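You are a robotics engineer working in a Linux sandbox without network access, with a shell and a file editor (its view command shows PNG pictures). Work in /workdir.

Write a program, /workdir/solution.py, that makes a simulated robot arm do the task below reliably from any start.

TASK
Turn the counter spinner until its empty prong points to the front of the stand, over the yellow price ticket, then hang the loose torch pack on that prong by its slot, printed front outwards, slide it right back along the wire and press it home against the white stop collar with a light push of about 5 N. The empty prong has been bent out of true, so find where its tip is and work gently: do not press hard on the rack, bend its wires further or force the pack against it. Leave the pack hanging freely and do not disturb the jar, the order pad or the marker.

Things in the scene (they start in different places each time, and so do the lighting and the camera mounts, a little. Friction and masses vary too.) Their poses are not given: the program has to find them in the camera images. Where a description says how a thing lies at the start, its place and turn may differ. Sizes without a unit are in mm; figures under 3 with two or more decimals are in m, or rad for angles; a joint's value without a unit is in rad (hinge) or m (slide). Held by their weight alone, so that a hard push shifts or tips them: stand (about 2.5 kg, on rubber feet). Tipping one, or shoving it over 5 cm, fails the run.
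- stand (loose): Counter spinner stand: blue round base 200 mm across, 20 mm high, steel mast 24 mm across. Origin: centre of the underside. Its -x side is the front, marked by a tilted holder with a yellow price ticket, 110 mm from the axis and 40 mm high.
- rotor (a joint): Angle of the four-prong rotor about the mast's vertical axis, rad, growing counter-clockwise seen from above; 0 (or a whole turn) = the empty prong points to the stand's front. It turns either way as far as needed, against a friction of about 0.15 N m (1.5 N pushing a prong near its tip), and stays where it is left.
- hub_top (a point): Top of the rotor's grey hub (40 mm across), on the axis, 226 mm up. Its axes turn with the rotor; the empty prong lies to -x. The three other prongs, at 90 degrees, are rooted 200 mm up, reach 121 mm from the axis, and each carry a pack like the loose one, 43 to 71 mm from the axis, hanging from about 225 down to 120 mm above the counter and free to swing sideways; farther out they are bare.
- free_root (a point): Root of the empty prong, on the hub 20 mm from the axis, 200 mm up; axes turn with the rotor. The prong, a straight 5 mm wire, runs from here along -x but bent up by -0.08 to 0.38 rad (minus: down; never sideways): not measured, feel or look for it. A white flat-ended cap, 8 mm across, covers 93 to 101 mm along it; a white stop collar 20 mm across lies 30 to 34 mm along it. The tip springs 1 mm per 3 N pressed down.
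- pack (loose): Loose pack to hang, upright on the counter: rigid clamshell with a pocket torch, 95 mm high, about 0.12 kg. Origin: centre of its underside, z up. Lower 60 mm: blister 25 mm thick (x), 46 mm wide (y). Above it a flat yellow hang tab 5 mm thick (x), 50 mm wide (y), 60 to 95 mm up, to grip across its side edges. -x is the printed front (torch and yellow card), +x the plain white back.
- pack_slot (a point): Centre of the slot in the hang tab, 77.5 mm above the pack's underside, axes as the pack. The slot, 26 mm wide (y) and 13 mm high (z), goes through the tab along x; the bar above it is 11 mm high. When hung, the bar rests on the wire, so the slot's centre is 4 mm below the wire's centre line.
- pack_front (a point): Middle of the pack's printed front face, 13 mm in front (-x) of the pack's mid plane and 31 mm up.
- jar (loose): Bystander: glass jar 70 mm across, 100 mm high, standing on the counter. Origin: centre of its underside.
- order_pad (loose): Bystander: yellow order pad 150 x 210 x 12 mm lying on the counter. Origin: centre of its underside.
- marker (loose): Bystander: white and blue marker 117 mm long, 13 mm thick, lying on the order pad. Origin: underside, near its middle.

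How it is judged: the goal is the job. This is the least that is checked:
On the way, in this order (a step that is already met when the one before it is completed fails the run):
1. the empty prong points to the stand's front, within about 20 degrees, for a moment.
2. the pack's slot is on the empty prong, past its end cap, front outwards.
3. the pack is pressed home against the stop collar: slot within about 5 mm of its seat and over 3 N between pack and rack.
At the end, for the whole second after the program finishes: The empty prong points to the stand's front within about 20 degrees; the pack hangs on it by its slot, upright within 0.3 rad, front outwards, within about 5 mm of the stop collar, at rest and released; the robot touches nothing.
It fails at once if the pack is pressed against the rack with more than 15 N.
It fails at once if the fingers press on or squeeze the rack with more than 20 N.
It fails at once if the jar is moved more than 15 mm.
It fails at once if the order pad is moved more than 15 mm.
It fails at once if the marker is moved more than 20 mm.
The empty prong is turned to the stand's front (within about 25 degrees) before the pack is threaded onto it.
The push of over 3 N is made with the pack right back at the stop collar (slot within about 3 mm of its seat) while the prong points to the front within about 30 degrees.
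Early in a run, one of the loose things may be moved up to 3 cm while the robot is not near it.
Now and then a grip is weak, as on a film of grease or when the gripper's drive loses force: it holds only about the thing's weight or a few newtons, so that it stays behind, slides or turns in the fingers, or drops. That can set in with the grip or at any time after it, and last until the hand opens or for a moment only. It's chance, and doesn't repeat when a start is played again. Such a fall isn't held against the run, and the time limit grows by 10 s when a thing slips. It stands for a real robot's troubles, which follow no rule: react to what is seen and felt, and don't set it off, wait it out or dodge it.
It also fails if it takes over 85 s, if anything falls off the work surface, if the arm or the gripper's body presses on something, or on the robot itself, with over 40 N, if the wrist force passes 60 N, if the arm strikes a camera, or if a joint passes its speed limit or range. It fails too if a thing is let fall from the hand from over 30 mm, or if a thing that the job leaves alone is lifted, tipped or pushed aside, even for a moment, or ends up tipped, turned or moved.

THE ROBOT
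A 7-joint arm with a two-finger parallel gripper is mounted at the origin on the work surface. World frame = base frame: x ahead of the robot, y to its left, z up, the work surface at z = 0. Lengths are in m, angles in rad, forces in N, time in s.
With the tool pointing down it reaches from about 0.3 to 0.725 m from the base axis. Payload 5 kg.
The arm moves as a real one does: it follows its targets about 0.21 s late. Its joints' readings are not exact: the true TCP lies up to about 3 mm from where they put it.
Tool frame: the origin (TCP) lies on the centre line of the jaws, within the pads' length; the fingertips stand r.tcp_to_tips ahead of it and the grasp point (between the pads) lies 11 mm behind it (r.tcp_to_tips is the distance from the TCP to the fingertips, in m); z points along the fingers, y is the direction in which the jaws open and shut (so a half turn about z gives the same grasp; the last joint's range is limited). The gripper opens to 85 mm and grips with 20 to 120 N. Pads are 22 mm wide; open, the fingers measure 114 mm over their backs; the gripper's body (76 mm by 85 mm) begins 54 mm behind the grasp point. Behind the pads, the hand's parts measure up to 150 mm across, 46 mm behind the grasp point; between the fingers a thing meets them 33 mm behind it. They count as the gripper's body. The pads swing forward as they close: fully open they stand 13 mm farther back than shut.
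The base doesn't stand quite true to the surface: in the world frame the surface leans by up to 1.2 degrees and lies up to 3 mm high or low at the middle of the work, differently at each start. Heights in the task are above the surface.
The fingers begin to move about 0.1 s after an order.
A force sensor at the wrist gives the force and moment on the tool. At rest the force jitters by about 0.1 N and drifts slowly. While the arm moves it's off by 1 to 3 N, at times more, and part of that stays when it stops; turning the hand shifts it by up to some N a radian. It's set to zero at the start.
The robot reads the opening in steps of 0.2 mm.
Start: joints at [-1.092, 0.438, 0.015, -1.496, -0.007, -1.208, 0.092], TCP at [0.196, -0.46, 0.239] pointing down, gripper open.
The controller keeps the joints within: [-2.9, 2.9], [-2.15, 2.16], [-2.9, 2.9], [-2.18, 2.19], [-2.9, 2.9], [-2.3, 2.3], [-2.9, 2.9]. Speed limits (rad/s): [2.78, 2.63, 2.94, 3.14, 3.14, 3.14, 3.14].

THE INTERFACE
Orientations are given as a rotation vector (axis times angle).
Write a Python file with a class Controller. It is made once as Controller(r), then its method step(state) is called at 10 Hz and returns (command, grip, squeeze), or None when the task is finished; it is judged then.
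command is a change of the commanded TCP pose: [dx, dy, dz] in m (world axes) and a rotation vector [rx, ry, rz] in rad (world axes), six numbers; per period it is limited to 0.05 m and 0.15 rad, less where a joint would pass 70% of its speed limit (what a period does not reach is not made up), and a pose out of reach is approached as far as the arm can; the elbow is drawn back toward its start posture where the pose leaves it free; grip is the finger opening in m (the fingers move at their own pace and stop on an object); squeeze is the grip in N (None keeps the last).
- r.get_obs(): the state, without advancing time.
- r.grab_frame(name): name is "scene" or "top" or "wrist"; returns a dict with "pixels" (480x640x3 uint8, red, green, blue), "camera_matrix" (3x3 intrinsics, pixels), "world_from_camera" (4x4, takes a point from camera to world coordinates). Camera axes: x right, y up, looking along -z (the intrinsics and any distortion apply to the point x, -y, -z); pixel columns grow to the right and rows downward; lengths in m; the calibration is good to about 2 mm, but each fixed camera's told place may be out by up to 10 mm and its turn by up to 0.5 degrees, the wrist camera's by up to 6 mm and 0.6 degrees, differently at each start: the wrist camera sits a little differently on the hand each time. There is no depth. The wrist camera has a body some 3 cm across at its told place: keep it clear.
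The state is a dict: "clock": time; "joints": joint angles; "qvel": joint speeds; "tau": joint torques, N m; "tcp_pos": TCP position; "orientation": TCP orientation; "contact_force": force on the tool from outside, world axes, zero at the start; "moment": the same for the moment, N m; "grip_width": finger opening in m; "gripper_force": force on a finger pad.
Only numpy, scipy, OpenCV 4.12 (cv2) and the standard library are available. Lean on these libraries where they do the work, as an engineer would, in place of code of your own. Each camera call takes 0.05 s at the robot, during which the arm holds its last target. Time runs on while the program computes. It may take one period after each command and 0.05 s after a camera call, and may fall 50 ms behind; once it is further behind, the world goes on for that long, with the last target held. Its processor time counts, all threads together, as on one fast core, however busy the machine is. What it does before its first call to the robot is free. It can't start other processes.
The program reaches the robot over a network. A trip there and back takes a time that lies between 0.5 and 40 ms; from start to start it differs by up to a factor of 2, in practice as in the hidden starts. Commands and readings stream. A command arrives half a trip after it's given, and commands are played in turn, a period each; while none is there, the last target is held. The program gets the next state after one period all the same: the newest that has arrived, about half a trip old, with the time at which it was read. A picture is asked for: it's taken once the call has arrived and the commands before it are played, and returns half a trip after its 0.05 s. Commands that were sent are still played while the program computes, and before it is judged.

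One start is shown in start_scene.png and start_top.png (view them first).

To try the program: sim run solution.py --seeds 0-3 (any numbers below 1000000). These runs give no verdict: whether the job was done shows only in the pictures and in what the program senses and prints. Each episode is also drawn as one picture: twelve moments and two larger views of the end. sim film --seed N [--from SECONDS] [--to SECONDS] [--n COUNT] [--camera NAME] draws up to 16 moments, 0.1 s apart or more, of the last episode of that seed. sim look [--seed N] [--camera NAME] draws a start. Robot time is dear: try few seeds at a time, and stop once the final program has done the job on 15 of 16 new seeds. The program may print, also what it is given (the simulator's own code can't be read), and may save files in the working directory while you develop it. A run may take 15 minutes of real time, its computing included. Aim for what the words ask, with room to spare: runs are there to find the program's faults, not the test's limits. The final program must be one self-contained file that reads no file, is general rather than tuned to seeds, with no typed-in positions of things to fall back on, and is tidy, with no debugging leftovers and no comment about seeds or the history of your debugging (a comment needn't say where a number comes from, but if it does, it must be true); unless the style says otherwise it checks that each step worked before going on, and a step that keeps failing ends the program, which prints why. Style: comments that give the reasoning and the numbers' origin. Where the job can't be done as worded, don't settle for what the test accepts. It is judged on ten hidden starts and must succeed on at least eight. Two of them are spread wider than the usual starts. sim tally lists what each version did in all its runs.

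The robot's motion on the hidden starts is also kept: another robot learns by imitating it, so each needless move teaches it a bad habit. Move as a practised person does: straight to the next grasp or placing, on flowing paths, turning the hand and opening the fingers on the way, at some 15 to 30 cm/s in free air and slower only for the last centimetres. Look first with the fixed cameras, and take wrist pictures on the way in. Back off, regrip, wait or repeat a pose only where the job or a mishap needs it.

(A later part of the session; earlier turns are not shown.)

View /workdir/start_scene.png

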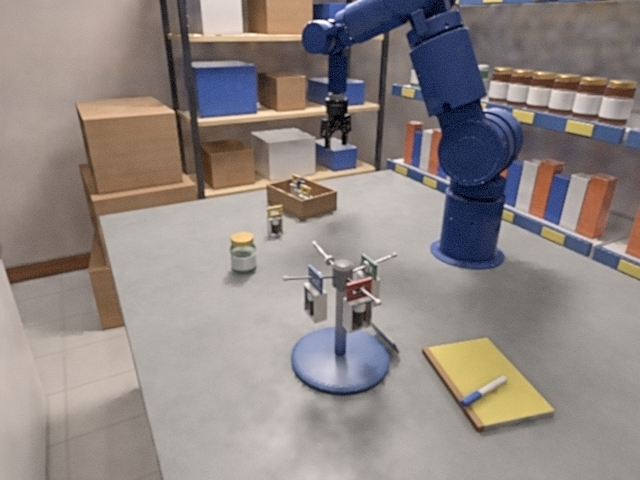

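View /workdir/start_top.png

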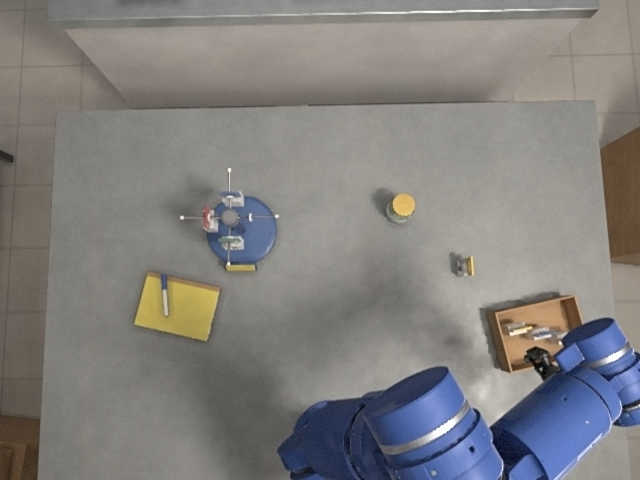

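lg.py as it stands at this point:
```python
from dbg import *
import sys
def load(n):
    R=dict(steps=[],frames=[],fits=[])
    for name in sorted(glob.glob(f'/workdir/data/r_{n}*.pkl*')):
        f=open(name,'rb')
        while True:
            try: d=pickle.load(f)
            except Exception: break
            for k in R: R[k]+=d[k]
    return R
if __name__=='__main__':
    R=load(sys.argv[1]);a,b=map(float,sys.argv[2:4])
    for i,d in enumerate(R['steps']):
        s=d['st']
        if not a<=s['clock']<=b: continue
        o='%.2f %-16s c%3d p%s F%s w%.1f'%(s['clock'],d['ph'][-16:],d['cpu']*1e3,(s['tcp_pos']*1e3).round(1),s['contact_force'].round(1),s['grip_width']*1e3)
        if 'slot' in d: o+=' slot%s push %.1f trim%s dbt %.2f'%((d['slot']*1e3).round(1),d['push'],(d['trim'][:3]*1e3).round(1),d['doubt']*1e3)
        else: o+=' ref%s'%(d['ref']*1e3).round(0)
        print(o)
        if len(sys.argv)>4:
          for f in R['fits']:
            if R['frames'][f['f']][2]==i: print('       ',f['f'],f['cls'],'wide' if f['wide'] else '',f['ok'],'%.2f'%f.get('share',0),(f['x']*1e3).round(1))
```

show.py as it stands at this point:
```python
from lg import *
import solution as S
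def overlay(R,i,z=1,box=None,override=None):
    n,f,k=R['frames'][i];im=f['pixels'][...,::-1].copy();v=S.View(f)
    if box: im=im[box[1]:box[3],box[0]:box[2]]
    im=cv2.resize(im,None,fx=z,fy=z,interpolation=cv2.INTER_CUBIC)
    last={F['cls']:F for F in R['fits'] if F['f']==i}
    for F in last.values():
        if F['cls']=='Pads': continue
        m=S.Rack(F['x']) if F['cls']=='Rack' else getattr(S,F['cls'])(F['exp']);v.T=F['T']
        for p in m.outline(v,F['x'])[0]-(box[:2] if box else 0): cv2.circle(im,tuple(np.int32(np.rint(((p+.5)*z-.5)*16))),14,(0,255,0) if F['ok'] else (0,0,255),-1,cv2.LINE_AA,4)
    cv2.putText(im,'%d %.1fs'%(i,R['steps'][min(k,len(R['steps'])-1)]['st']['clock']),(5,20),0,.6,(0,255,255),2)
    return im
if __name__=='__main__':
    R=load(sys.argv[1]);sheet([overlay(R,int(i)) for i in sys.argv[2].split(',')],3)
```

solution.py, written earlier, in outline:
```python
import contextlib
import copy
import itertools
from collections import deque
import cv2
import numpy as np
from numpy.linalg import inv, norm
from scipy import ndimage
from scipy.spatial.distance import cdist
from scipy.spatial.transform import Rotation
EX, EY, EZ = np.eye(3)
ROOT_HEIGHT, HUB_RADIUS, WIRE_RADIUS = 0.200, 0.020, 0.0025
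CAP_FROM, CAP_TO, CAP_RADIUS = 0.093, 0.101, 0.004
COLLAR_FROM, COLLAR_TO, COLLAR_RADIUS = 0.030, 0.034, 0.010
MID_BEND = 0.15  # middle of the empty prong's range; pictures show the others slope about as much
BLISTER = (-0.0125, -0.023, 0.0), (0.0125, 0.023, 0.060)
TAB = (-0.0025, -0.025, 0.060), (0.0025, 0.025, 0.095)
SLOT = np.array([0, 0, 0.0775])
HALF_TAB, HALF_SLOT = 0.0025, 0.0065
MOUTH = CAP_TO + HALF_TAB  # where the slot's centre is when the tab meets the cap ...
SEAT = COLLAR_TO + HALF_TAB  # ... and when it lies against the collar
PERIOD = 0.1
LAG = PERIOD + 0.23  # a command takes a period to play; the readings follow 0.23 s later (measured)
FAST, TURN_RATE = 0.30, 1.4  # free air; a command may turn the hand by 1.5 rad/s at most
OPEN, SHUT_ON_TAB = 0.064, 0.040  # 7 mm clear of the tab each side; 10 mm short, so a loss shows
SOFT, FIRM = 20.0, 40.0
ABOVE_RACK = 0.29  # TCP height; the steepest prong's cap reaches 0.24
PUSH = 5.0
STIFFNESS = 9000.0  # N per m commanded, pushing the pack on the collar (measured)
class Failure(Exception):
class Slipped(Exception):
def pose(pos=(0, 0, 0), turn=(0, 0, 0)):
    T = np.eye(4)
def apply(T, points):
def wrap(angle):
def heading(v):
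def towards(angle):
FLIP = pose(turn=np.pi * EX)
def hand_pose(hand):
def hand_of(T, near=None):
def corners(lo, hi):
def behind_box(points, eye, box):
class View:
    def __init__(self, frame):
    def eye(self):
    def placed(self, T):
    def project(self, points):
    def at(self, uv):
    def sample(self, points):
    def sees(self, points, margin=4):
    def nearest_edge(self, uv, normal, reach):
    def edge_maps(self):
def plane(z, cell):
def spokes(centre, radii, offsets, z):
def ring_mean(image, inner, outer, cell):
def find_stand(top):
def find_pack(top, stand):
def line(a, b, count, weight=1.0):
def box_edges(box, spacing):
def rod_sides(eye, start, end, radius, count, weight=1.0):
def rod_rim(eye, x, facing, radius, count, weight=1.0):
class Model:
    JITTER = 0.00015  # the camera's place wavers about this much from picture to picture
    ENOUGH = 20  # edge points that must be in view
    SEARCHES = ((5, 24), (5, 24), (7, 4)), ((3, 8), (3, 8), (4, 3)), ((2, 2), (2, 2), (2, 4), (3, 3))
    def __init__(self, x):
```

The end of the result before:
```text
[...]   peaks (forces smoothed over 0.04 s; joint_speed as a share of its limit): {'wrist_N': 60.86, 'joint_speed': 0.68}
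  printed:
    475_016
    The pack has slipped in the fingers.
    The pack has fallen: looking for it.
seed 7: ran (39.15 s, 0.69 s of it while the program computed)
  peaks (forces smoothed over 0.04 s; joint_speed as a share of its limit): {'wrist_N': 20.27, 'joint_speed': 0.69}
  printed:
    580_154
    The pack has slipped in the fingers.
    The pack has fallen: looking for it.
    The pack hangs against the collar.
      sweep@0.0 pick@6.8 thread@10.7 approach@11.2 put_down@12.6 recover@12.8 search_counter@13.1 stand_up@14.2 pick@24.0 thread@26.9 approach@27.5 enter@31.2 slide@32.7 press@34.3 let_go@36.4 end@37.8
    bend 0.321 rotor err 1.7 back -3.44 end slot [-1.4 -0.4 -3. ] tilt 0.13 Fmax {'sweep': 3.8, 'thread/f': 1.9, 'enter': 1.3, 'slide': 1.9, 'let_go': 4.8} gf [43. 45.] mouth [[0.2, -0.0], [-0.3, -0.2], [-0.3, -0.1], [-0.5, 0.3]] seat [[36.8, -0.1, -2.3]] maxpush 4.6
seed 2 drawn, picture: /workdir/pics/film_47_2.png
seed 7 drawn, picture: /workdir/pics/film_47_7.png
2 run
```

```bash
cd /workdir && export OPENBLAS_NUM_THREADS=1; python3 lg.py 475_016 10.5 26 f | cut -c1-170 | awk 'NR%2==0 || /Pack/' ; sim film --seed 2 --from 11 --to 25.4 --n 16; sim film --seed 7 --from 12 --to 27 --n 16
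```

```text
10.68 pick/shut        c  1 p[ 459.9 -219.5   57.5] F[-0.   0.  -0.1] w64.0 ref[  462.  -220.    64. -2248.    18.   -14.]
10.88 thread/follow    c 55 p[ 460.4 -219.7   59.3] F[-0.6 -0.4 -1.7] w49.7 slot[ -98.   227.9 -101.3] push 0.0 trim[-0.4  0.4 -0.2] dbt 0.93
        20 HeldPack wide True 0.89 [-0.4 -0.8  2.3 -2.6  0.2  0.3]
11.05 thread/follow    c  4 p[ 462.8 -220.6   64.2] F[-0.2  0.  -1.2] w49.2 slot[-99.  228.1 -96. ] push -0.1 trim[-0.6  0.5 -0.1] dbt 0.93
        21 HeldPack  True 0.85 [-0.4 -0.7  2.1 -3.6 -4.8  0.5]
11.41 /approach/follow c 54 p[ 457.5 -218.4   82.6] F[-0.3 -0.3 -1.8] w49.2 slot[-89.1 227.2 -79.9] push -0.2 trim[-0.5  0.5 -0.1] dbt 2.03
        22 HeldPack  True 0.83 [-0.6 -0.7  2.  -5.7 -2.2  0.6]
11.57 /approach/follow c 11 p[ 460.2 -219.3  106.2] F[ 0.6 -0.4 -1.4] w49.2 slot[-85.6 227.4 -56.4] push -1.1 trim[-0.4  0.5 -0.1] dbt 2.03
        23 HeldPack  False 0.35 [-0.6 -0.7  2.  -5.7 -2.2  0.6]
        23 HeldPack wide True 0.71 [  0.9   3.7 -12.8  11.6 526.7  -3. ]
11.89 /put_down/follow c  5 p[ 463.5 -219.7  153.8] F[-0.4 -0.4  2. ] w54.0 slot[-83.8 229.1 -22.9] push 0.8 trim[-0.7  0.4 -0. ] dbt 2.03
12.09 recover/hold     c  2 p[ 464.8 -221.   138.4] F[-0.6 -0.2  0.1] w39.9 ref[  459.  -218.   101. -2214.  -260.   -24.]
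12.29 er/wait_for/hold c1075 p[ 456.9 -217.2  112.5] F[-0.6 -0.5 -0.4] w63.9 ref[  459.  -218.   101. -2214.  -260.   -24.]
        24 Pack wide False 0.11 [0. 0. 0. 0. 0. 0.]
12.53 er/wait_for/hold c  1 p[ 460.2 -213.9  102.1] F[ 0.3 -0.2 -0.3] w64.0 ref[  459.  -218.   101. -2214.  -260.   -24.]
        25 Pack wide False 0.43 [0. 0. 0. 0. 0. 0.]
12.94 er/wait_for/hold c320 p[ 457.3 -219.4  100.3] F[-0.2 -0.2  0.1] w64.0 ref[  459.  -218.   101. -2214.  -260.   -24.]
        26 Pack wide False 0.28 [0. 0. 0. 0. 0. 0.]
13.11 er/wait_for/hold c  1 p[ 456.9 -220.9  100.8] F[ 0.1 -0.3  0.1] w64.0 ref[  459.  -218.   101. -2214.  -260.   -24.]
        27 Pack wide False 0.34 [0. 0. 0. 0. 0. 0.]
13.47 er/wait_for/hold c842 p[ 460.4 -215.2   98. ] F[-0.3 -0.2  0.1] w64.0 ref[  459.  -218.   101. -2214.  -260.   -24.]
        28 Pack wide False 0.42 [0. 0. 0. 0. 0. 0.]
13.70 er/wait_for/hold c  1 p[ 461.  -217.1   99.8] F[ 0.1 -0.4 -0.1] w64.0 ref[  459.  -218.   101. -2214.  -260.   -24.]
        29 Pack wide False 0.22 [0. 0. 0. 0. 0. 0.]
14.12 h_counter/follow c  1 p[ 459.2 -217.7  101.7] F[-0.  -0.2 -0.2] w64.0 ref[  459.  -218.   126. -2214.  -260.   -24.]
14.32 h_counter/follow c  2 p[ 457.8 -217.4  103.3] F[ 0.3  0.2 -0.4] w64.0 ref[  459.  -218.   176. -2214.  -260.   -24.]
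14.52 h_counter/follow c  1 p[ 454.2 -216.8  120.9] F[-0.6 -0.2 -1.2] w64.0 ref[  459.  -218.   226. -2214.  -260.   -24.]
14.72 h_counter/follow c  2 p[ 456.6 -217.3  162.3] F[0.1 0.2 0. ] w64.0 ref[  459.  -218.   276. -2214.  -260.   -24.]
14.92 h_counter/follow c  3 p[ 457.7 -217.6  211.3] F[-1.2 -0.2  0.3] w64.0 ref[  463.  -219.   290. -2214.  -121.   -11.]
15.12 h_counter/arrive c  2 p[ 459.4 -218.5  256. ] F[-0.5 -0.2  1.1] w64.0 ref[  465.  -220.   290. -2214.     0.     0.]
15.32 h_counter/arrive c  1 p[ 461.3 -218.7  281.2] F[-0.3 -0.1  1.3] w64.0 ref[  465.  -220.   290. -2214.     0.     0.]
15.52 h_counter/arrive c  1 p[ 461.2 -221.9  292.1] F[-0.3 -0.7  0.5] w64.0 ref[  465.  -220.   290. -2214.     0.     0.]
        30 FallenPack wide False 0.29 [0. 0. 0. 0. 0. 0.]
        30 FallenPack wide False 0.42 [0. 0. 0. 0. 0. 0.]
        30 FallenPack wide False 0.30 [0. 0. 0. 0. 0. 0.]
        30 FallenPack wide False 0.46 [0. 0. 0. 0. 0. 0.]
        30 FallenPack wide False 0.27 [0. 0. 0. 0. 0. 0.]
        30 FallenPack wide False 0.40 [0. 0. 0. 0. 0. 0.]
        30 FallenPack wide False 0.35 [0. 0. 0. 0. 0. 0.]
        30 FallenPack wide False 0.31 [0. 0. 0. 0. 0. 0.]
        30 FallenPack wide False 0.31 [0. 0. 0. 0. 0. 0.]
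        30 FallenPack wide False 0.39 [0. 0. 0. 0. 0. 0.]
        30 FallenPack wide False 0.43 [0. 0. 0. 0. 0. 0.]
        30 FallenPack wide True 0.89 [ -4.4   2.2  -4.5  -1.1 -30.3  -4. ]
15.94 stand_up/follow  c  2 p[ 466.5 -219.1  289.8] F[-0.1  0.1  0.3] w64.0 ref[  475.  -226.   289. -1949.    91.     3.]
16.14 stand_up/follow  c  2 p[ 468.3 -219.5  288.4] F[-0.7 -0.1  0.1] w50.0 ref[  485.  -232.   287. -1684.   182.     6.]
16.34 stand_up/follow  c  1 p[ 474.1 -222.8  288.7] F[ 0.  -0.3  0.7] w50.0 ref[  495.  -239.   286. -1419.   273.     8.]
16.54 stand_up/follow  c  2 p[ 483.5 -229.8  291.6] F[-0.4 -0.8  0.3] w50.0 ref[  505.  -245.   284. -1154.   364.    11.]
16.74 stand_up/follow  c  2 p[ 494.4 -234.3  290.1] F[-0.8 -0.2  0.3] w50.0 ref[ 515. -251.  283. -890.  455.   14.]
16.94 stand_up/follow  c  1 p[ 504.6 -241.5  289.8] F[-0.2 -0.3  0.2] w50.0 ref[ 525. -257.  282. -625.  546.   17.]
17.14 stand_up/follow  c  3 p[ 515.2 -252.4  286.3] F[-0.2 -0.8  0.4] w50.0 ref[ 528. -258.  261. -543.  574.   18.]
17.34 stand_up/follow  c  4 p[ 519.6 -243.6  273.9] F[ 0.   0.9 -0.4] w50.0 ref[ 528. -258.  221. -543.  574.   18.]
17.54 stand_up/follow  c  3 p[ 522.1 -242.3  260. ] F[0.2 0.3 0.7] w50.0 ref[ 528. -258.  181. -543.  574.   18.]
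17.74 stand_up/follow  c  3 p[ 518.  -245.7  226.8] F[ 0.  -1.1 -0.7] w50.0 ref[ 528. -258.  141. -543.  574.   18.]
17.94 stand_up/follow  c  3 p[ 516.8 -249.9  189.1] F[ 0.2 -0.3 -0. ] w50.0 ref[ 528. -258.  101. -543.  574.   18.]
18.14 stand_up/follow  c  3 p[ 516.2 -253.6  149.6] F[ 0.4  0.2 -0.3] w50.0 ref[ 528. -258.   61. -543.  574.   18.]
18.34 stand_up/follow  c  4 p[ 517.1 -254.   109.7] F[ 1.  -0.4 -0.3] w50.0 ref[ 528. -258.   42. -543.  574.   18.]
18.54 stand_up/follow  c108 p[ 515.9 -251.9   70. ] F[ 0.   0.8 -1.1] w50.0 ref[ 528. -259.   30. -545.  577.   16.]
        31 FallenPack wide True 0.72 [ -3.7   1.7  -5.9   1.1 -16.5  -7.6]
18.71 stand_up/follow  c  2 p[ 516.5 -250.5   45.6] F[-0.   0.3 -0.6] w50.0 ref[ 528. -259.   24. -547.  580.   15.]
        32 FallenPack wide True 0.86 [ -2.9   1.2  -4.7   0.2 -23.1  -8.4]
19.07 stand_up/follow  c 44 p[ 522.9 -252.    23.5] F[-0.4 -0.2 -0.4] w50.0 ref[ 529. -259.   11. -549.  577.   16.]
        33 FallenPack  True 0.76 [ -2.9   1.   -4.4  -0.8 -26.2  -8.7]
19.23 stand_up/arrive  c  3 p[ 523.4 -255.5   15.3] F[ 0.4 -0.  -0.3] w50.0 ref[ 529. -259.   11. -549.  577.   16.]
19.43 stand_up/arrive  c  1 p[ 523.4 -260.9    9.6] F[-0.7  0.3 -0.3] w50.0 ref[ 529. -259.   11. -549.  577.   16.]
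19.63 stand_up/arrive  c  1 p[ 526.1 -260.8    4.5] F[-0.1 -0.4 -0.6] w50.0 ref[ 529. -259.   11. -549.  577.   16.]
19.83 stand_up/arrive  c  1 p[ 532.1 -252.6    4.3] F[-0.   0.  -0.4] w50.0 ref[ 529. -259.   11. -549.  577.   16.]
20.03 stand_up/arrive  c  1 p[ 531.1 -256.1    8.2] F[-0.4 -0.4  0.3] w50.0 ref[ 529. -259.   11. -549.  577.   16.]
20.23 stand_up/shut    c  1 p[ 529.6 -256.3    9.6] F[ 0.5  0.7 -0.3] w50.0 ref[ 529. -259.   14. -549.  577.   16.]
20.43 stand_up/shut    c  1 p[ 525.6 -259.1    9.6] F[ 0.  -0.1 -0.1] w50.0 ref[ 529. -259.   17. -549.  577.   16.]
20.63 stand_up/follow  c  4 p[ 526.1 -259.8   14. ] F[-0.2  0.4 -1.5] w25.7 slot[-224.   263.9 -123.8] push -0.1 trim[ 13.2 -10.3   8.2] dbt 2.03
20.83 stand_up/follow  c  1 p[ 528.  -258.5   20.7] F[-0.2  0.1 -1.8] w25.6 slot[-223.7  262.2 -116.8] push -0.2 trim[ 13.5 -10.5   8. ] dbt 2.03
21.03 stand_up/follow  c  2 p[ 527.5 -259.3   36.3] F[ 0.1  0.6 -1.8] w25.6 slot[-219.3  263.1 -101.8] push -0.4 trim[ 13.6 -10.6   8. ] dbt 2.03
21.23 stand_up/follow  c  1 p[ 524.9 -263.2   69.9] F[-1.2 -0.  -1.9] w25.6 slot[-209.   267.5  -69.9] push 0.6 trim[ 13.8 -10.5   8. ] dbt 2.03
21.43 stand_up/follow  c  1 p[ 530.3 -254.2  107.8] F[ 0.6 -0.4 -1.6] w25.6 slot[-202.1  257.5  -32.3] push -1.1 trim[ 13.8 -10.6   8. ] dbt 2.03
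21.63 stand_up/follow  c  1 p[ 525.7 -253.   147.3] F[-0.7  0.3 -1.6] w25.6 slot[-187.1  257.4    4.9] push 0.3 trim[ 13.8 -11.    8. ] dbt 2.03
21.83 stand_up/follow  c  1 p[ 517.8 -252.6  185.4] F[ 0.7 -1.  -1.7] w25.6 slot[-169.5  259.    40. ] push -1.3 trim[ 14.2 -11.4   8.1] dbt 2.03
22.03 stand_up/follow  c  1 p[ 508.9 -248.8  221.7] F[ 0.4 -0.1 -1. ] w25.6 slot[-150.6  257.5   72.9] push -0.6 trim[ 15.2 -12.    8.4] dbt 2.03
22.23 stand_up/follow  c  1 p[ 501.1 -243.6  254.4] F[-0.6 -0.7 -0.9] w25.6 slot[-133.6  252.8  103.2] push 0.2 trim[ 16.8 -12.9   9. ] dbt 2.03
22.43 stand_up/follow  c  2 p[ 502.2 -238.8  270.2] F[ 0.4  0.  -1.3] w25.6 slot[-128.1  242.5  123. ] push -0.7 trim[ 18.2 -14.3   9.3] dbt 2.03
22.63 stand_up/follow  c  1 p[ 495.  -236.1  277.6] F[ 0.4 -0.1 -0.7] w25.6 slot[-114.9  234.1  134.3] push -0.6 trim[ 18.9 -15.   10.1] dbt 2.03
22.83 stand_up/follow  c  1 p[ 486.6 -229.7  278.5] F[-0.6  0.3 -1.6] w25.6 slot[-98.8 223.4 138. ] push 0.3 trim[ 19.  -15.2  10.3] dbt 2.03
23.03 stand_up/follow  c  1 p[ 476.9 -223.1  277.3] F[-0.6  0.1 -1.3] w25.6 slot[-80.3 215.1 138.3] push 0.3 trim[ 19.1 -15.4  10.4] dbt 2.03
23.23 stand_up/follow  c  1 p[ 467.4 -217.9  275.9] F[ 0.4  0.4 -0.9] w25.6 slot[-61.8 211.3 137.2] push -0.5 trim[ 19.2 -15.7  10.4] dbt 2.03
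23.43 stand_up/follow  c  1 p[ 460.5 -215.7  275.9] F[ 0.2  0.6 -1.1] w25.6 slot[-46.5 212.3 137.2] push -0.3 trim[ 19.4 -16.1  10.5] dbt 2.03
23.63 stand_up/follow  c  0 p[ 450.1 -214.8  272.4] F[-0.6 -0.2 -0.8] w25.6 slot[-31.6 218.5 132.3] push 0.3 trim[ 19.7 -16.8  10.3] dbt 2.03
23.83 stand_up/follow  c  2 p[ 446.5 -210.9  267. ] F[-0.3 -0.3 -0.5] w25.6 slot[-25.  221.6 126.1] push 0.0 trim[ 20.9 -16.8  10.1] dbt 2.03
24.03 stand_up/follow  c  1 p[ 445.6 -209.   248.5] F[-0.6 -0.9 -1.4] w25.6 slot[-27.  224.5 107.6] push 0.0 trim[ 22.2 -17.2  10. ] dbt 2.03
24.23 stand_up/follow  c  1 p[ 445.2 -206.8  218.5] F[-0.4  0.1 -0.6] w25.6 slot[-33.3 223.8  78.1] push 0.2 trim[ 23.4 -17.7  10. ] dbt 2.03
24.43 stand_up/follow  c  1 p[ 447.6 -210.1  180.5] F[-0.4 -0.1 -1.4] w25.6 slot[-45.7 226.5  42.2] push 0.0 trim[ 24.5 -18.1  10.1] dbt 2.03
24.63 stand_up/follow  c  2 p[ 449.1 -210.8  140.9] F[-0.2 -0.3 -1.5] w25.6 slot[-57.2 226.9   4.3] push -0.3 trim[ 25.4 -18.4  10.1] dbt 2.03
24.83 stand_up/follow  c  1 p[ 448.7 -209.3  100.6] F[-0.4  0.7 -1.4] w25.6 slot[-66.9 225.7 -34.8] push 0.2 trim[ 26.5 -18.9  10.1] dbt 2.03
25.03 stand_up/follow  c  1 p[ 449.5 -208.9   64.2] F[-0.7  0.7 -1.8] w25.6 slot[-76.8 225.2 -70. ] push 0.3 trim[ 28.2 -19.7  10.1] dbt 2.03
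25.23 stand_up/arrive  c  1 p[ 450.8 -209.3   36. ] F[ 0.1  0.1 -1.7] w25.6 slot[-85.1 225.2 -96.8] push -0.5 trim[ 31.9 -21.3  10.3] dbt 2.03
25.43 stand_up/arrive  c  1 p[ 453.  -208.5   29.5] F[-8.9  2.8 57.7] w25.6 slot[ -88.   224.1 -102.8] push 24.1 trim[ 35.9 -24.7  10.7] dbt 2.03
picture: /workdir/pics/part_0_2.png
picture: /workdir/pics/part_1_7.png
```

View /workdir/pics/part_0_2.png

View /workdir/pics/part_1_7.png

```bash
cd /workdir && export OPENBLAS_NUM_THREADS=1; python3 -c "
from lg import *
import solution as S
for n in ('475_016','580_154'):
  R=load(n)
  for d in R['steps'][::3]:
    s=d['st']
    if 'stand_up' in d['ph']: print('%.1f'%s['clock'],s['joints'].round(2),'ref',d['ref'].round(3),'err',((S.hand_of(S.pose(s['tcp_pos'],s['orientation']),d['ref'][3])-d['ref'])*1e3).round(),'trim',(d['trim']*1e3).round(),s['contact_force'].round())
  print()
"; python3 show.py 475_016 23,24,30,31,32,33
```

View /workdir/pics/a.png

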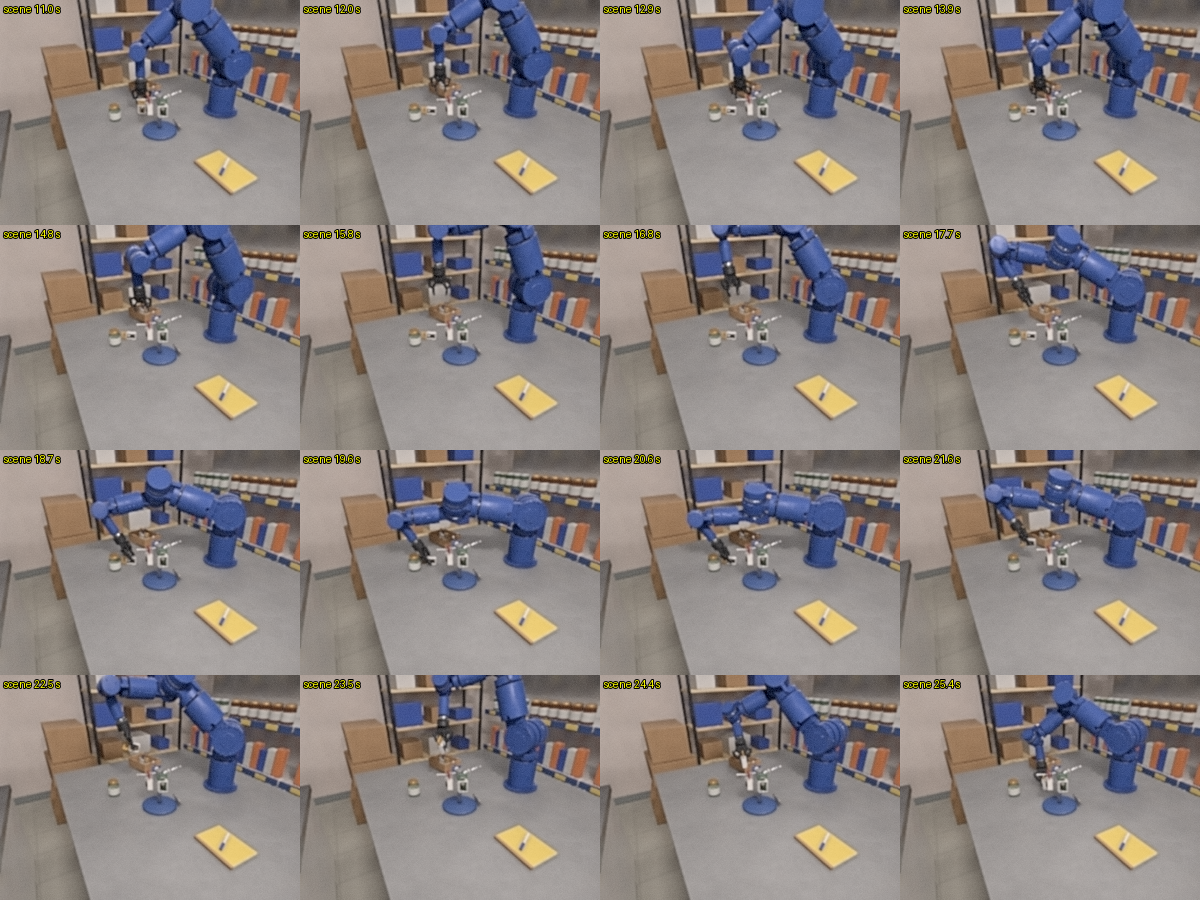

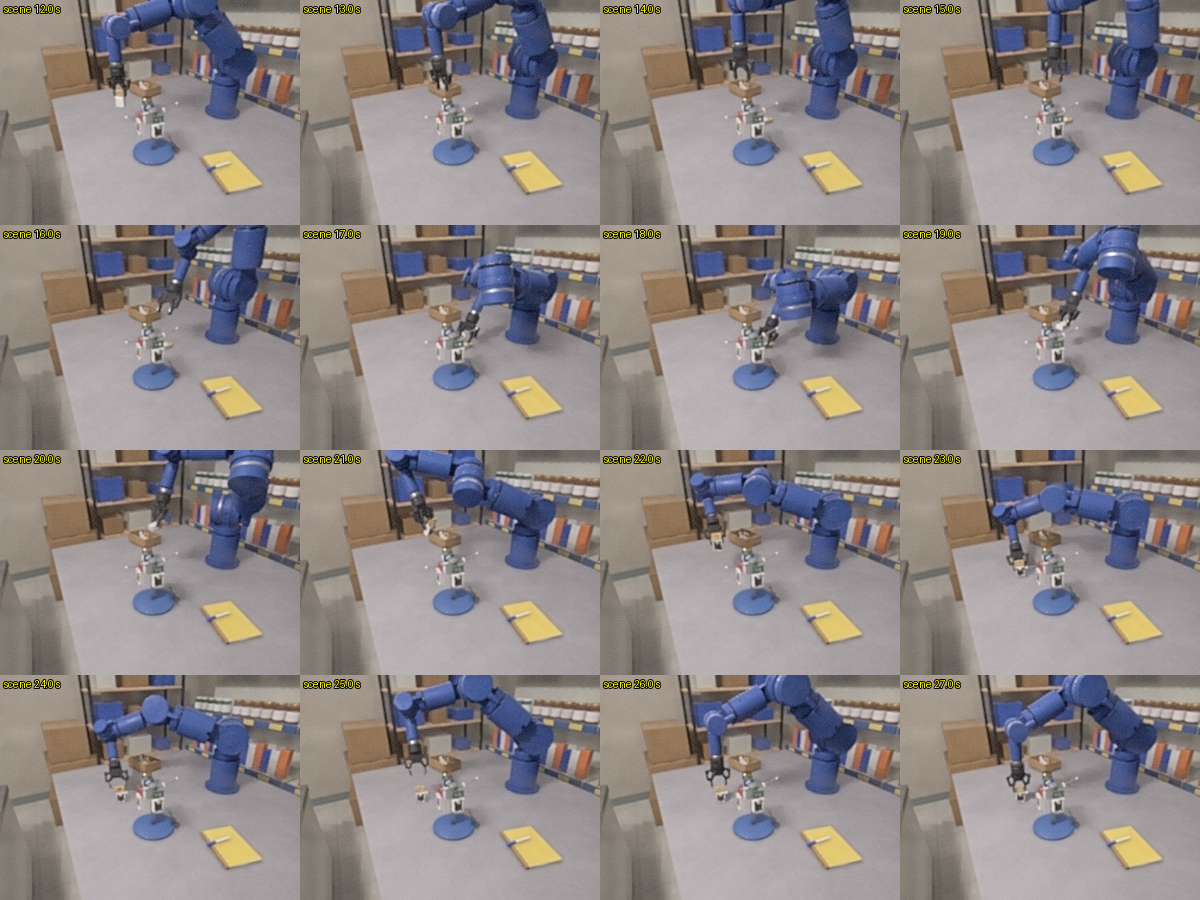

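```text
15.9 [-0.32  0.46 -0.05 -1.32  0.02 -1.37  1.84] ref [ 0.475 -0.226  0.289 -1.949  0.091  0.003] err [  -9.    7.    1. -261.  -95.   -4.] trim [ 2.  1. -1.  2.  5.  1.] [-0.  0.  0.]
16.2 [-0.38  0.46 -0.01 -1.32  0.04 -1.37  1.7 ] ref [ 0.49  -0.235  0.287 -1.552  0.227  0.007] err [ -20.   15.    0. -538. -187.  -11.] trim [ 1.  0. -1. -2.  3.  1.] [-0. -0. -0.]
16.5 [-0.53  0.49  0.12 -1.22  0.09 -1.45  1.32] ref [ 0.505 -0.245  0.284 -1.154  0.364  0.011] err [ -21.   15.    7. -605. -215.   -3.] trim [ 1.  0. -1. -5.  3.  1.] [-0. -1.  0.]
16.8 [-0.65  0.64  0.29 -0.99  0.07 -1.69  0.97] ref [ 0.52  -0.254  0.282 -0.757  0.5    0.016] err [ -20.   16.    7. -613. -218.   -8.] trim [ 1.  0. -1. -6.  3.  1.] [-0. -0. -0.]
17.1 [-0.67  0.87  0.56 -0.6  -0.16 -2.05  0.73] ref [ 0.528 -0.258  0.261 -0.543  0.574  0.018] err [ -12.    6.   25. -456. -178.  -21.] trim [ 1.  0. -2. -7.  3.  2.] [-0. -1.  0.]
17.4 [-0.75  0.98  1.09 -0.54 -0.55 -2.25  0.67] ref [ 0.528 -0.258  0.201 -0.543  0.574  0.018] err [  -6.   17.   69. -222.  -88.    6.] trim [ 1. -0. -2.  3.  8.  2.] [ 0.  0. -0.]
17.7 [-0.77  1.04  1.14 -0.61 -0.63 -2.22  0.61] ref [ 0.528 -0.258  0.141 -0.543  0.574  0.018] err [ -10.   13.   86. -147.  -55.  -12.] trim [ 2. -2. -2. 17. 13.  2.] [ 0. -1. -1.]
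18.0 [-0.77  1.08  1.02 -0.69 -0.58 -2.1   0.57] ref [ 0.528 -0.258  0.081 -0.543  0.574  0.018] err [ -11.    6.   88. -139.  -48.  -20.] trim [ 3. -3. -2. 30. 18.  4.] [-0. -1.  0.]
18.3 [-0.75  1.14  0.92 -0.72 -0.56 -1.99  0.53] ref [ 0.528 -0.258  0.042 -0.543  0.574  0.018] err [ -11.    5.   67. -128.  -43.  -18.] trim [ 4. -3. -2. 42. 22.  6.] [ 1. -0. -0.]
18.7 [-0.71  1.24  0.84 -0.7  -0.55 -1.91  0.47] ref [ 0.528 -0.259  0.024 -0.547  0.58   0.015] err [ -11.    8.   21. -107.  -32.  -18.] trim [ 6. -4. -2. 61. 27.  9.] [-0.  0. -1.]
19.1 [-0.67  1.29  0.81 -0.62 -0.56 -1.91  0.43] ref [ 0.529 -0.259  0.011 -0.549  0.577  0.016] err [ -6.   7.  12. -86. -33.  -9.] trim [ 9. -7. -0. 96. 38. 13.] [-0. -0. -0.]
19.4 [-0.62  1.37  0.84 -0.46 -0.65 -1.99  0.35] ref [ 0.529 -0.259  0.011 -0.549  0.577  0.016] err [ -6.  -1.  -2. -67. -21. -26.] trim [ 12.  -9.   2. 133.  51.  26.] [-1.  0. -0.]
19.7 [-0.62  1.43  1.08 -0.36 -0.9  -2.09  0.31] ref [ 0.529 -0.259  0.011 -0.549  0.577  0.016] err [ -0.   4.  -8. -27.  -6. -16.] trim [ 14.  -7.   6. 151.  56.  37.] [-2. -2.  2.]
20.0 [-0.68  1.43  1.28 -0.4  -1.06 -2.13  0.33] ref [ 0.529 -0.259  0.011 -0.549  0.577  0.016] err [  2.   3.  -3. -10.  -1.   2.] trim [ 12. -10.   8. 154.  56.  32.] [-0. -0.  0.]
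20.3 [-0.71  1.44  1.32 -0.45 -1.09 -2.14  0.35] ref [ 0.529 -0.259  0.016 -0.549  0.577  0.016] err [-2.  1. -6. -6.  9. -1.] trim [ 12. -10.   8. 154.  56.  32.] [ 0. -0. -0.]
20.6 [-0.71  1.43  1.32 -0.46 -1.09 -2.15  0.36] ref [ 0.529 -0.259  0.039 -0.55   0.578  0.015] err [ -3.  -0. -25.  -9.   8.  -6.] trim [ 13. -10.   8. 156.  54.  34.] [-0.  0. -1.]
20.9 [-0.71  1.41  1.32 -0.46 -1.07 -2.16  0.36] ref [ 0.528 -0.26   0.099 -0.552  0.58   0.014] err [ -0.   2. -73.   3.   4.   8.] trim [ 14. -11.   8. 157.  53.  34.] [ 0.  0. -2.]
21.2 [-0.71  1.36  1.34 -0.43 -1.08 -2.23  0.36] ref [ 0.528 -0.26   0.159 -0.554  0.582  0.012] err [ -3.  -4. -89.  -7.   3.  -8.] trim [ 14. -10.   8. 157.  53.  34.] [-1. -0. -2.]
21.5 [-0.72  1.28  1.4  -0.45 -1.05 -2.29  0.4 ] ref [ 0.527 -0.26   0.219 -0.556  0.584  0.011] err [  3.   7. -92.  15.  -6.  23.] trim [ 14. -11.   8. 157.  53.  33.] [ 1.  0. -2.]
21.8 [-0.72  1.16  1.24 -0.5  -0.84 -2.3   0.44] ref [ 0.526 -0.26   0.279 -0.558  0.586  0.009] err [ -8.   7. -94.   4. -21.  10.] trim [ 14. -11.   8. 157.  54.  32.] [ 1. -1. -2.]
22.1 [-0.72  1.05  1.11 -0.55 -0.67 -2.3   0.45] ref [ 0.516 -0.252  0.283 -0.276  0.325  0.009] err [ -11.    5.  -44. -277.  223.    7.] trim [ 16. -12.   9. 157.  56.  32.] [-0. -1. -1.]
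22.4 [-0.75  0.86  0.96 -0.8  -0.5  -2.11  0.34] ref [ 0.504 -0.244  0.281  0.032  0.04   0.01 ] err [  -2.    6.  -11. -419.  387.   35.] trim [ 18. -14.   9. 152.  61.  29.] [ 0.  0. -1.]
22.7 [-0.85  0.57  0.83 -1.24 -0.32 -1.67  0.02] ref [ 0.493 -0.236  0.28   0.34  -0.245  0.01 ] err [  -2.    3.   -1. -437.  421.   70.] trim [ 19. -15.  10. 148.  64.  24.] [-0.  0. -1.]
23.0 [-0.99  0.35  0.75 -1.53 -0.09 -1.32 -0.46] ref [ 0.482 -0.228  0.278  0.648 -0.53   0.01 ] err [  -5.    5.   -1. -440.  435.  113.] trim [ 19. -15.  10. 143.  66.  16.] [-1.  0. -1.]
23.3 [-1.15  0.3   0.71 -1.62  0.21 -1.21 -1.06] ref [ 0.471 -0.22   0.277  0.957 -0.816  0.01 ] err [  -7.    4.   -0. -461.  447.  142.] trim [ 19. -16.  11. 140.  67.   6.] [-1.  1. -1.]
23.6 [-1.29  0.43  0.72 -1.56  0.39 -1.34 -1.53] ref [ 0.465 -0.216  0.247  1.115 -0.962  0.01 ] err [ -15.    1.   26. -361.  327.  179.] trim [ 20. -17.  10. 140.  67.  -8.] [-1. -0. -1.]
23.9 [-1.33  0.66  0.77 -1.42  0.41 -1.53 -1.76] ref [ 0.465 -0.216  0.187  1.115 -0.962  0.01 ] err [ -19.    7.   73. -155.   86.  219.] trim [ 22. -17.  10. 146.  65. -29.] [-1. -0. -1.]
24.2 [-1.31  0.78  0.75 -1.39  0.39 -1.53 -1.87] ref [ 0.465 -0.216  0.127  1.115 -0.962  0.01 ] err [-20.   9.  92. -79.   1. 209.] trim [ 23. -18.  10. 155.  65. -49.] [-0.  0. -1.]
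24.5 [-1.28  0.87  0.7  -1.4   0.37 -1.45 -1.95] ref [ 0.465 -0.216  0.067  1.115 -0.962  0.01 ] err [-17.   6.  94. -63.  -6. 182.] trim [ 25. -18.  10. 161.  65. -66.] [-0. -0. -1.]
24.8 [-1.26  0.97  0.65 -1.4   0.35 -1.37 -2.03] ref [ 0.465 -0.216  0.034  1.115 -0.962  0.01 ] err [-16.   7.  66. -59. -10. 172.] trim [ 27. -19.  10. 166.  66. -83.] [-0.  1. -1.]
25.1 [-1.24  1.07  0.62 -1.38  0.33 -1.31 -2.08] ref [ 0.465 -0.216  0.028  1.115 -0.962  0.01 ] err [-14.   6.  20. -55. -12. 156.] trim [  30.  -20.   10.  178.   68. -116.] [-0.  0. -2.]
25.4 [-1.23  1.1   0.6  -1.38  0.34 -1.28 -2.13] ref [ 0.465 -0.216  0.028  1.115 -0.962  0.01 ] err [-12.   7.   2. -35. -22. 123.] trim [  36.  -25.   11.  201.   79. -190.] [-9.  3. 58.]

14.2 [-0.01  0.4   0.08 -1.39 -0.04 -1.36 -0.53] ref [ 0.477 -0.024  0.289  0.53  -0.125 -0.001] err [ 27.   1.   3.  72. 137.  -2.] trim [-0. -1. -3. -2.  3. -0.] [-2.  0.  1.]
14.9 [ 0.01  0.35  0.04 -1.48  0.01 -1.28 -0.53] ref [ 0.416 -0.049  0.285  0.343 -0.502 -0.003] err [ 76.  34.  -1. 233. 460.   6.] trim [-1. -1. -2. -2.  1. -1.] [0. 1. 1.]
15.3 [-0.04  0.09 -0.1  -1.85  0.24 -0.92 -0.69] ref [ 0.401 -0.055  0.244  0.297 -0.596 -0.004] err [ 37.  19.  40. 130. 251.   7.] trim [-1. -1. -2. -2.  2. -1.] [-2. -1. -0.]
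15.6 [-0.07 -0.04 -0.22 -2.1   0.51 -0.66 -0.95] ref [ 0.401 -0.056  0.184  0.296 -0.597 -0.003] err [ 5.  5. 83. 23. 27.  2.] trim [-1. -1. -2. -3.  1. -1.] [-1. -0. -1.]
16.0 [-0.04  0.08 -0.35 -2.17  0.83 -0.55 -1.32] ref [ 0.401 -0.056  0.124  0.294 -0.599 -0.002] err [  2.   3.  97.   4. -17.   2.] trim [-1. -1. -2. -3.  2. -1.] [-1.  1.  0.]
16.3 [ 0.    0.33 -0.55 -2.18  1.29 -0.61 -1.85] ref [ 0.401 -0.057  0.064  0.293 -0.6   -0.001] err [ -0.   3.  96. -10.  -8.  13.] trim [-1. -1. -2. -3.  3. -2.] [-1. -0. -1.]
16.6 [ 0.1   0.75 -0.86 -2.18  1.72 -0.97 -2.26] ref [ 0.401 -0.057  0.04   0.293 -0.601 -0.001] err [ -2.   5.  60. -44.  -4.  42.] trim [-1. -2. -2.  1.  4. -5.] [-1. -0. -0.]
16.9 [ 0.18  1.26 -1.18 -2.18  2.   -1.45 -2.33] ref [ 0.401 -0.057  0.022  0.293 -0.601 -0.001] err [ -5.  -9.  31. -30.  17.  -1.] trim [-0. -1. -3.  9.  2. -9.] [-1. -1. -0.]
17.2 [ 0.19  1.4  -1.21 -2.18  2.09 -1.58 -2.35] ref [ 0.401 -0.057  0.015  0.293 -0.601 -0.001] err [  2.  -5.  20.   2.   1. -14.] trim [-0.  2. -3. 10. -1. -4.] [-0.  0.  0.]
17.5 [ 0.19  1.46 -1.2  -2.18  2.13 -1.62 -2.36] ref [ 0.401 -0.057  0.017  0.293 -0.601 -0.001] err [ 2. -0.  3.  5. -1. -1.] trim [-2.  2. -4.  7.  0. -0.] [-1. -0. -1.]
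17.8 [ 0.19  1.49 -1.21 -2.18  2.15 -1.66 -2.35] ref [ 0.401 -0.057  0.021  0.293 -0.601 -0.001] err [-1.  1. -7. -2.  2.  9.] trim [-2.  2. -4.  7.  0. -0.] [-1.  0. -1.]
18.1 [ 0.19  1.49 -1.23 -2.18  2.14 -1.66 -2.34] ref [ 0.401 -0.057  0.063  0.293 -0.601 -0.001] err [ -1.  -2. -44.  -3.   3.   3.] trim [-2.  3. -3.  8.  0. -1.] [-1.  0. -1.]
18.4 [ 0.2   1.43 -1.24 -2.18  2.09 -1.64 -2.33] ref [ 0.401 -0.057  0.123  0.292 -0.601 -0.001] err [ -1.   4. -85.  -6.   0.  15.] trim [-1.  3. -3.  9. -1. -3.] [-0.  1. -1.]
18.7 [ 0.24  1.26 -1.29 -2.16  1.94 -1.54 -2.25] ref [ 0.401 -0.058  0.183  0.292 -0.601 -0.001] err [ -1.   4. -94. -11.   0.  14.] trim [-1.  3. -3. 10. -1. -4.] [-1.  0. -1.]
19.0 [ 0.31  1.06 -1.35 -2.1   1.77 -1.44 -2.1 ] ref [ 0.401 -0.058  0.243  0.292 -0.601 -0.   ] err [ -1.   5. -94.  -9.  -3.  16.] trim [-1.  2. -3. 10. -1. -5.] [-1.  0. -2.]
19.3 [ 0.41  0.91 -1.43 -2.02  1.6  -1.36 -1.91] ref [ 0.41  -0.062  0.288  0.211 -0.541 -0.   ] err [-10.   8. -80.  73. -62.  17.] trim [-1.  2. -3. 11. -0. -6.] [-1. -1. -1.]
19.6 [ 0.53  0.8  -1.51 -1.91  1.45 -1.32 -1.66] ref [ 0.447 -0.078  0.287 -0.125 -0.288 -0.   ] err [ -44.   21.  -24.  372. -294.   23.] trim [-1.  2. -3. 12. -1. -8.] [-1.  0. -1.]
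19.9 [ 0.61  0.88 -1.57 -1.71  1.29 -1.32 -1.18] ref [ 0.484 -0.093  0.286 -0.46  -0.036 -0.001] err [ -58.   23.    3.  501. -393.   25.] trim [-1.  2. -3. 15. -1. -9.] [-0. -0. -1.]
20.2 [ 0.5   0.99 -1.49 -1.38  1.1  -1.46 -0.6 ] ref [ 0.521 -0.108  0.286 -0.796  0.216 -0.001] err [ -58.   26.    7.  534. -402.   13.] trim [ -1.   2.  -3.  15.  -1. -10.] [ 0.  1. -0.]
20.5 [ 0.24  1.03 -1.28 -0.98  0.97 -1.72 -0.08] ref [ 0.558 -0.123  0.285 -1.132  0.469 -0.001] err [ -56.   28.    7.  535. -403.   10.] trim [ -1.   1.  -3.  15.  -1. -10.] [-0.  0. -1.]
20.8 [-0.08  1.09 -0.98 -0.55  0.97 -1.99  0.44] ref [ 0.595 -0.138  0.284 -1.468  0.721 -0.002] err [ -54.   26.    5.  528. -408.   -4.] trim [ -1.   1.  -3.  15.  -1. -10.] [ 1.  0. -0.]
21.1 [-0.37  1.19 -0.64 -0.18  1.07 -2.16  0.99] ref [ 0.631 -0.153  0.282 -1.8    0.971 -0.002] err [ -53.   25.    3.  526. -411.   -5.] trim [ -1.   1.  -3.  16.  -1. -10.] [ 0. -0. -1.]
21.4 [-0.53  1.24 -0.43 -0.14  1.19 -2.13  1.3 ] ref [ 0.631 -0.153  0.222 -1.8    0.971 -0.002] err [ -23.    6.   58.  214. -168.   -7.] trim [ -1.   1.  -3.  15.  -1. -10.] [ 0. -0. -1.]
21.7 [-0.57  1.22 -0.31 -0.35  1.17 -1.98  1.29] ref [ 0.631 -0.153  0.162 -1.8    0.971 -0.002] err [ -4.   0.  90.  24. -25. -28.] trim [-1.  1. -3. 14.  1. -8.] [-0. -1. -0.]
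22.0 [-0.58  1.23 -0.21 -0.46  1.07 -1.89  1.21] ref [ 0.631 -0.153  0.102 -1.8    0.971 -0.002] err [  0.  -1. 102.  14. -11. -11.] trim [-1.  1. -3. 13.  2. -6.] [-0.  0. -0.]
22.3 [-0.59  1.28 -0.11 -0.51  0.97 -1.8   1.14] ref [ 0.631 -0.153  0.047 -1.8    0.971 -0.002] err [  1.  -1.  97.   9.  -9. -14.] trim [-1.  1. -3. 12.  3. -5.] [ 0. -2. -1.]
22.6 [-0.61  1.34 -0.02 -0.53  0.88 -1.73  1.09] ref [ 0.631 -0.153  0.035 -1.8    0.971 -0.002] err [  1.  -1.  50.   7.  -8. -15.] trim [-1.  1. -3. 11.  3. -4.] [-0. -1. -1.]
22.9 [-0.64  1.38  0.08 -0.54  0.8  -1.68  1.08] ref [ 0.631 -0.153  0.035 -1.8    0.971 -0.002] err [  1.  -1.  12.   4.  -1. -13.] trim [-1.  1. -3. 10.  4. -0.] [-0.  0. -1.]
23.2 [-0.66  1.38  0.15 -0.57  0.73 -1.64  1.07] ref [ 0.631 -0.153  0.035 -1.8    0.971 -0.002] err [ -0.   1.  -1.  -6.  10. -16.] trim [-1.  2. -3. 12.  0.  8.] [-0. -4. 26.]
23.5 [-0.68  1.36  0.21 -0.61  0.68 -1.61  1.07] ref [ 0.631 -0.153  0.075 -1.8    0.971 -0.002] err [ -0.   0. -42.  -1.   3.  -6.] trim [-1.  1. -1. 15. -1. 12.] [-0. -0. -1.]
23.8 [-0.7   1.31  0.26 -0.65  0.64 -1.6   1.1 ] ref [ 0.631 -0.153  0.135 -1.8    0.971 -0.002] err [  1.  -1. -83.   2.   1.   1.] trim [-1.  1. -1. 15. -1. 12.] [-0. -1. -1.]
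```

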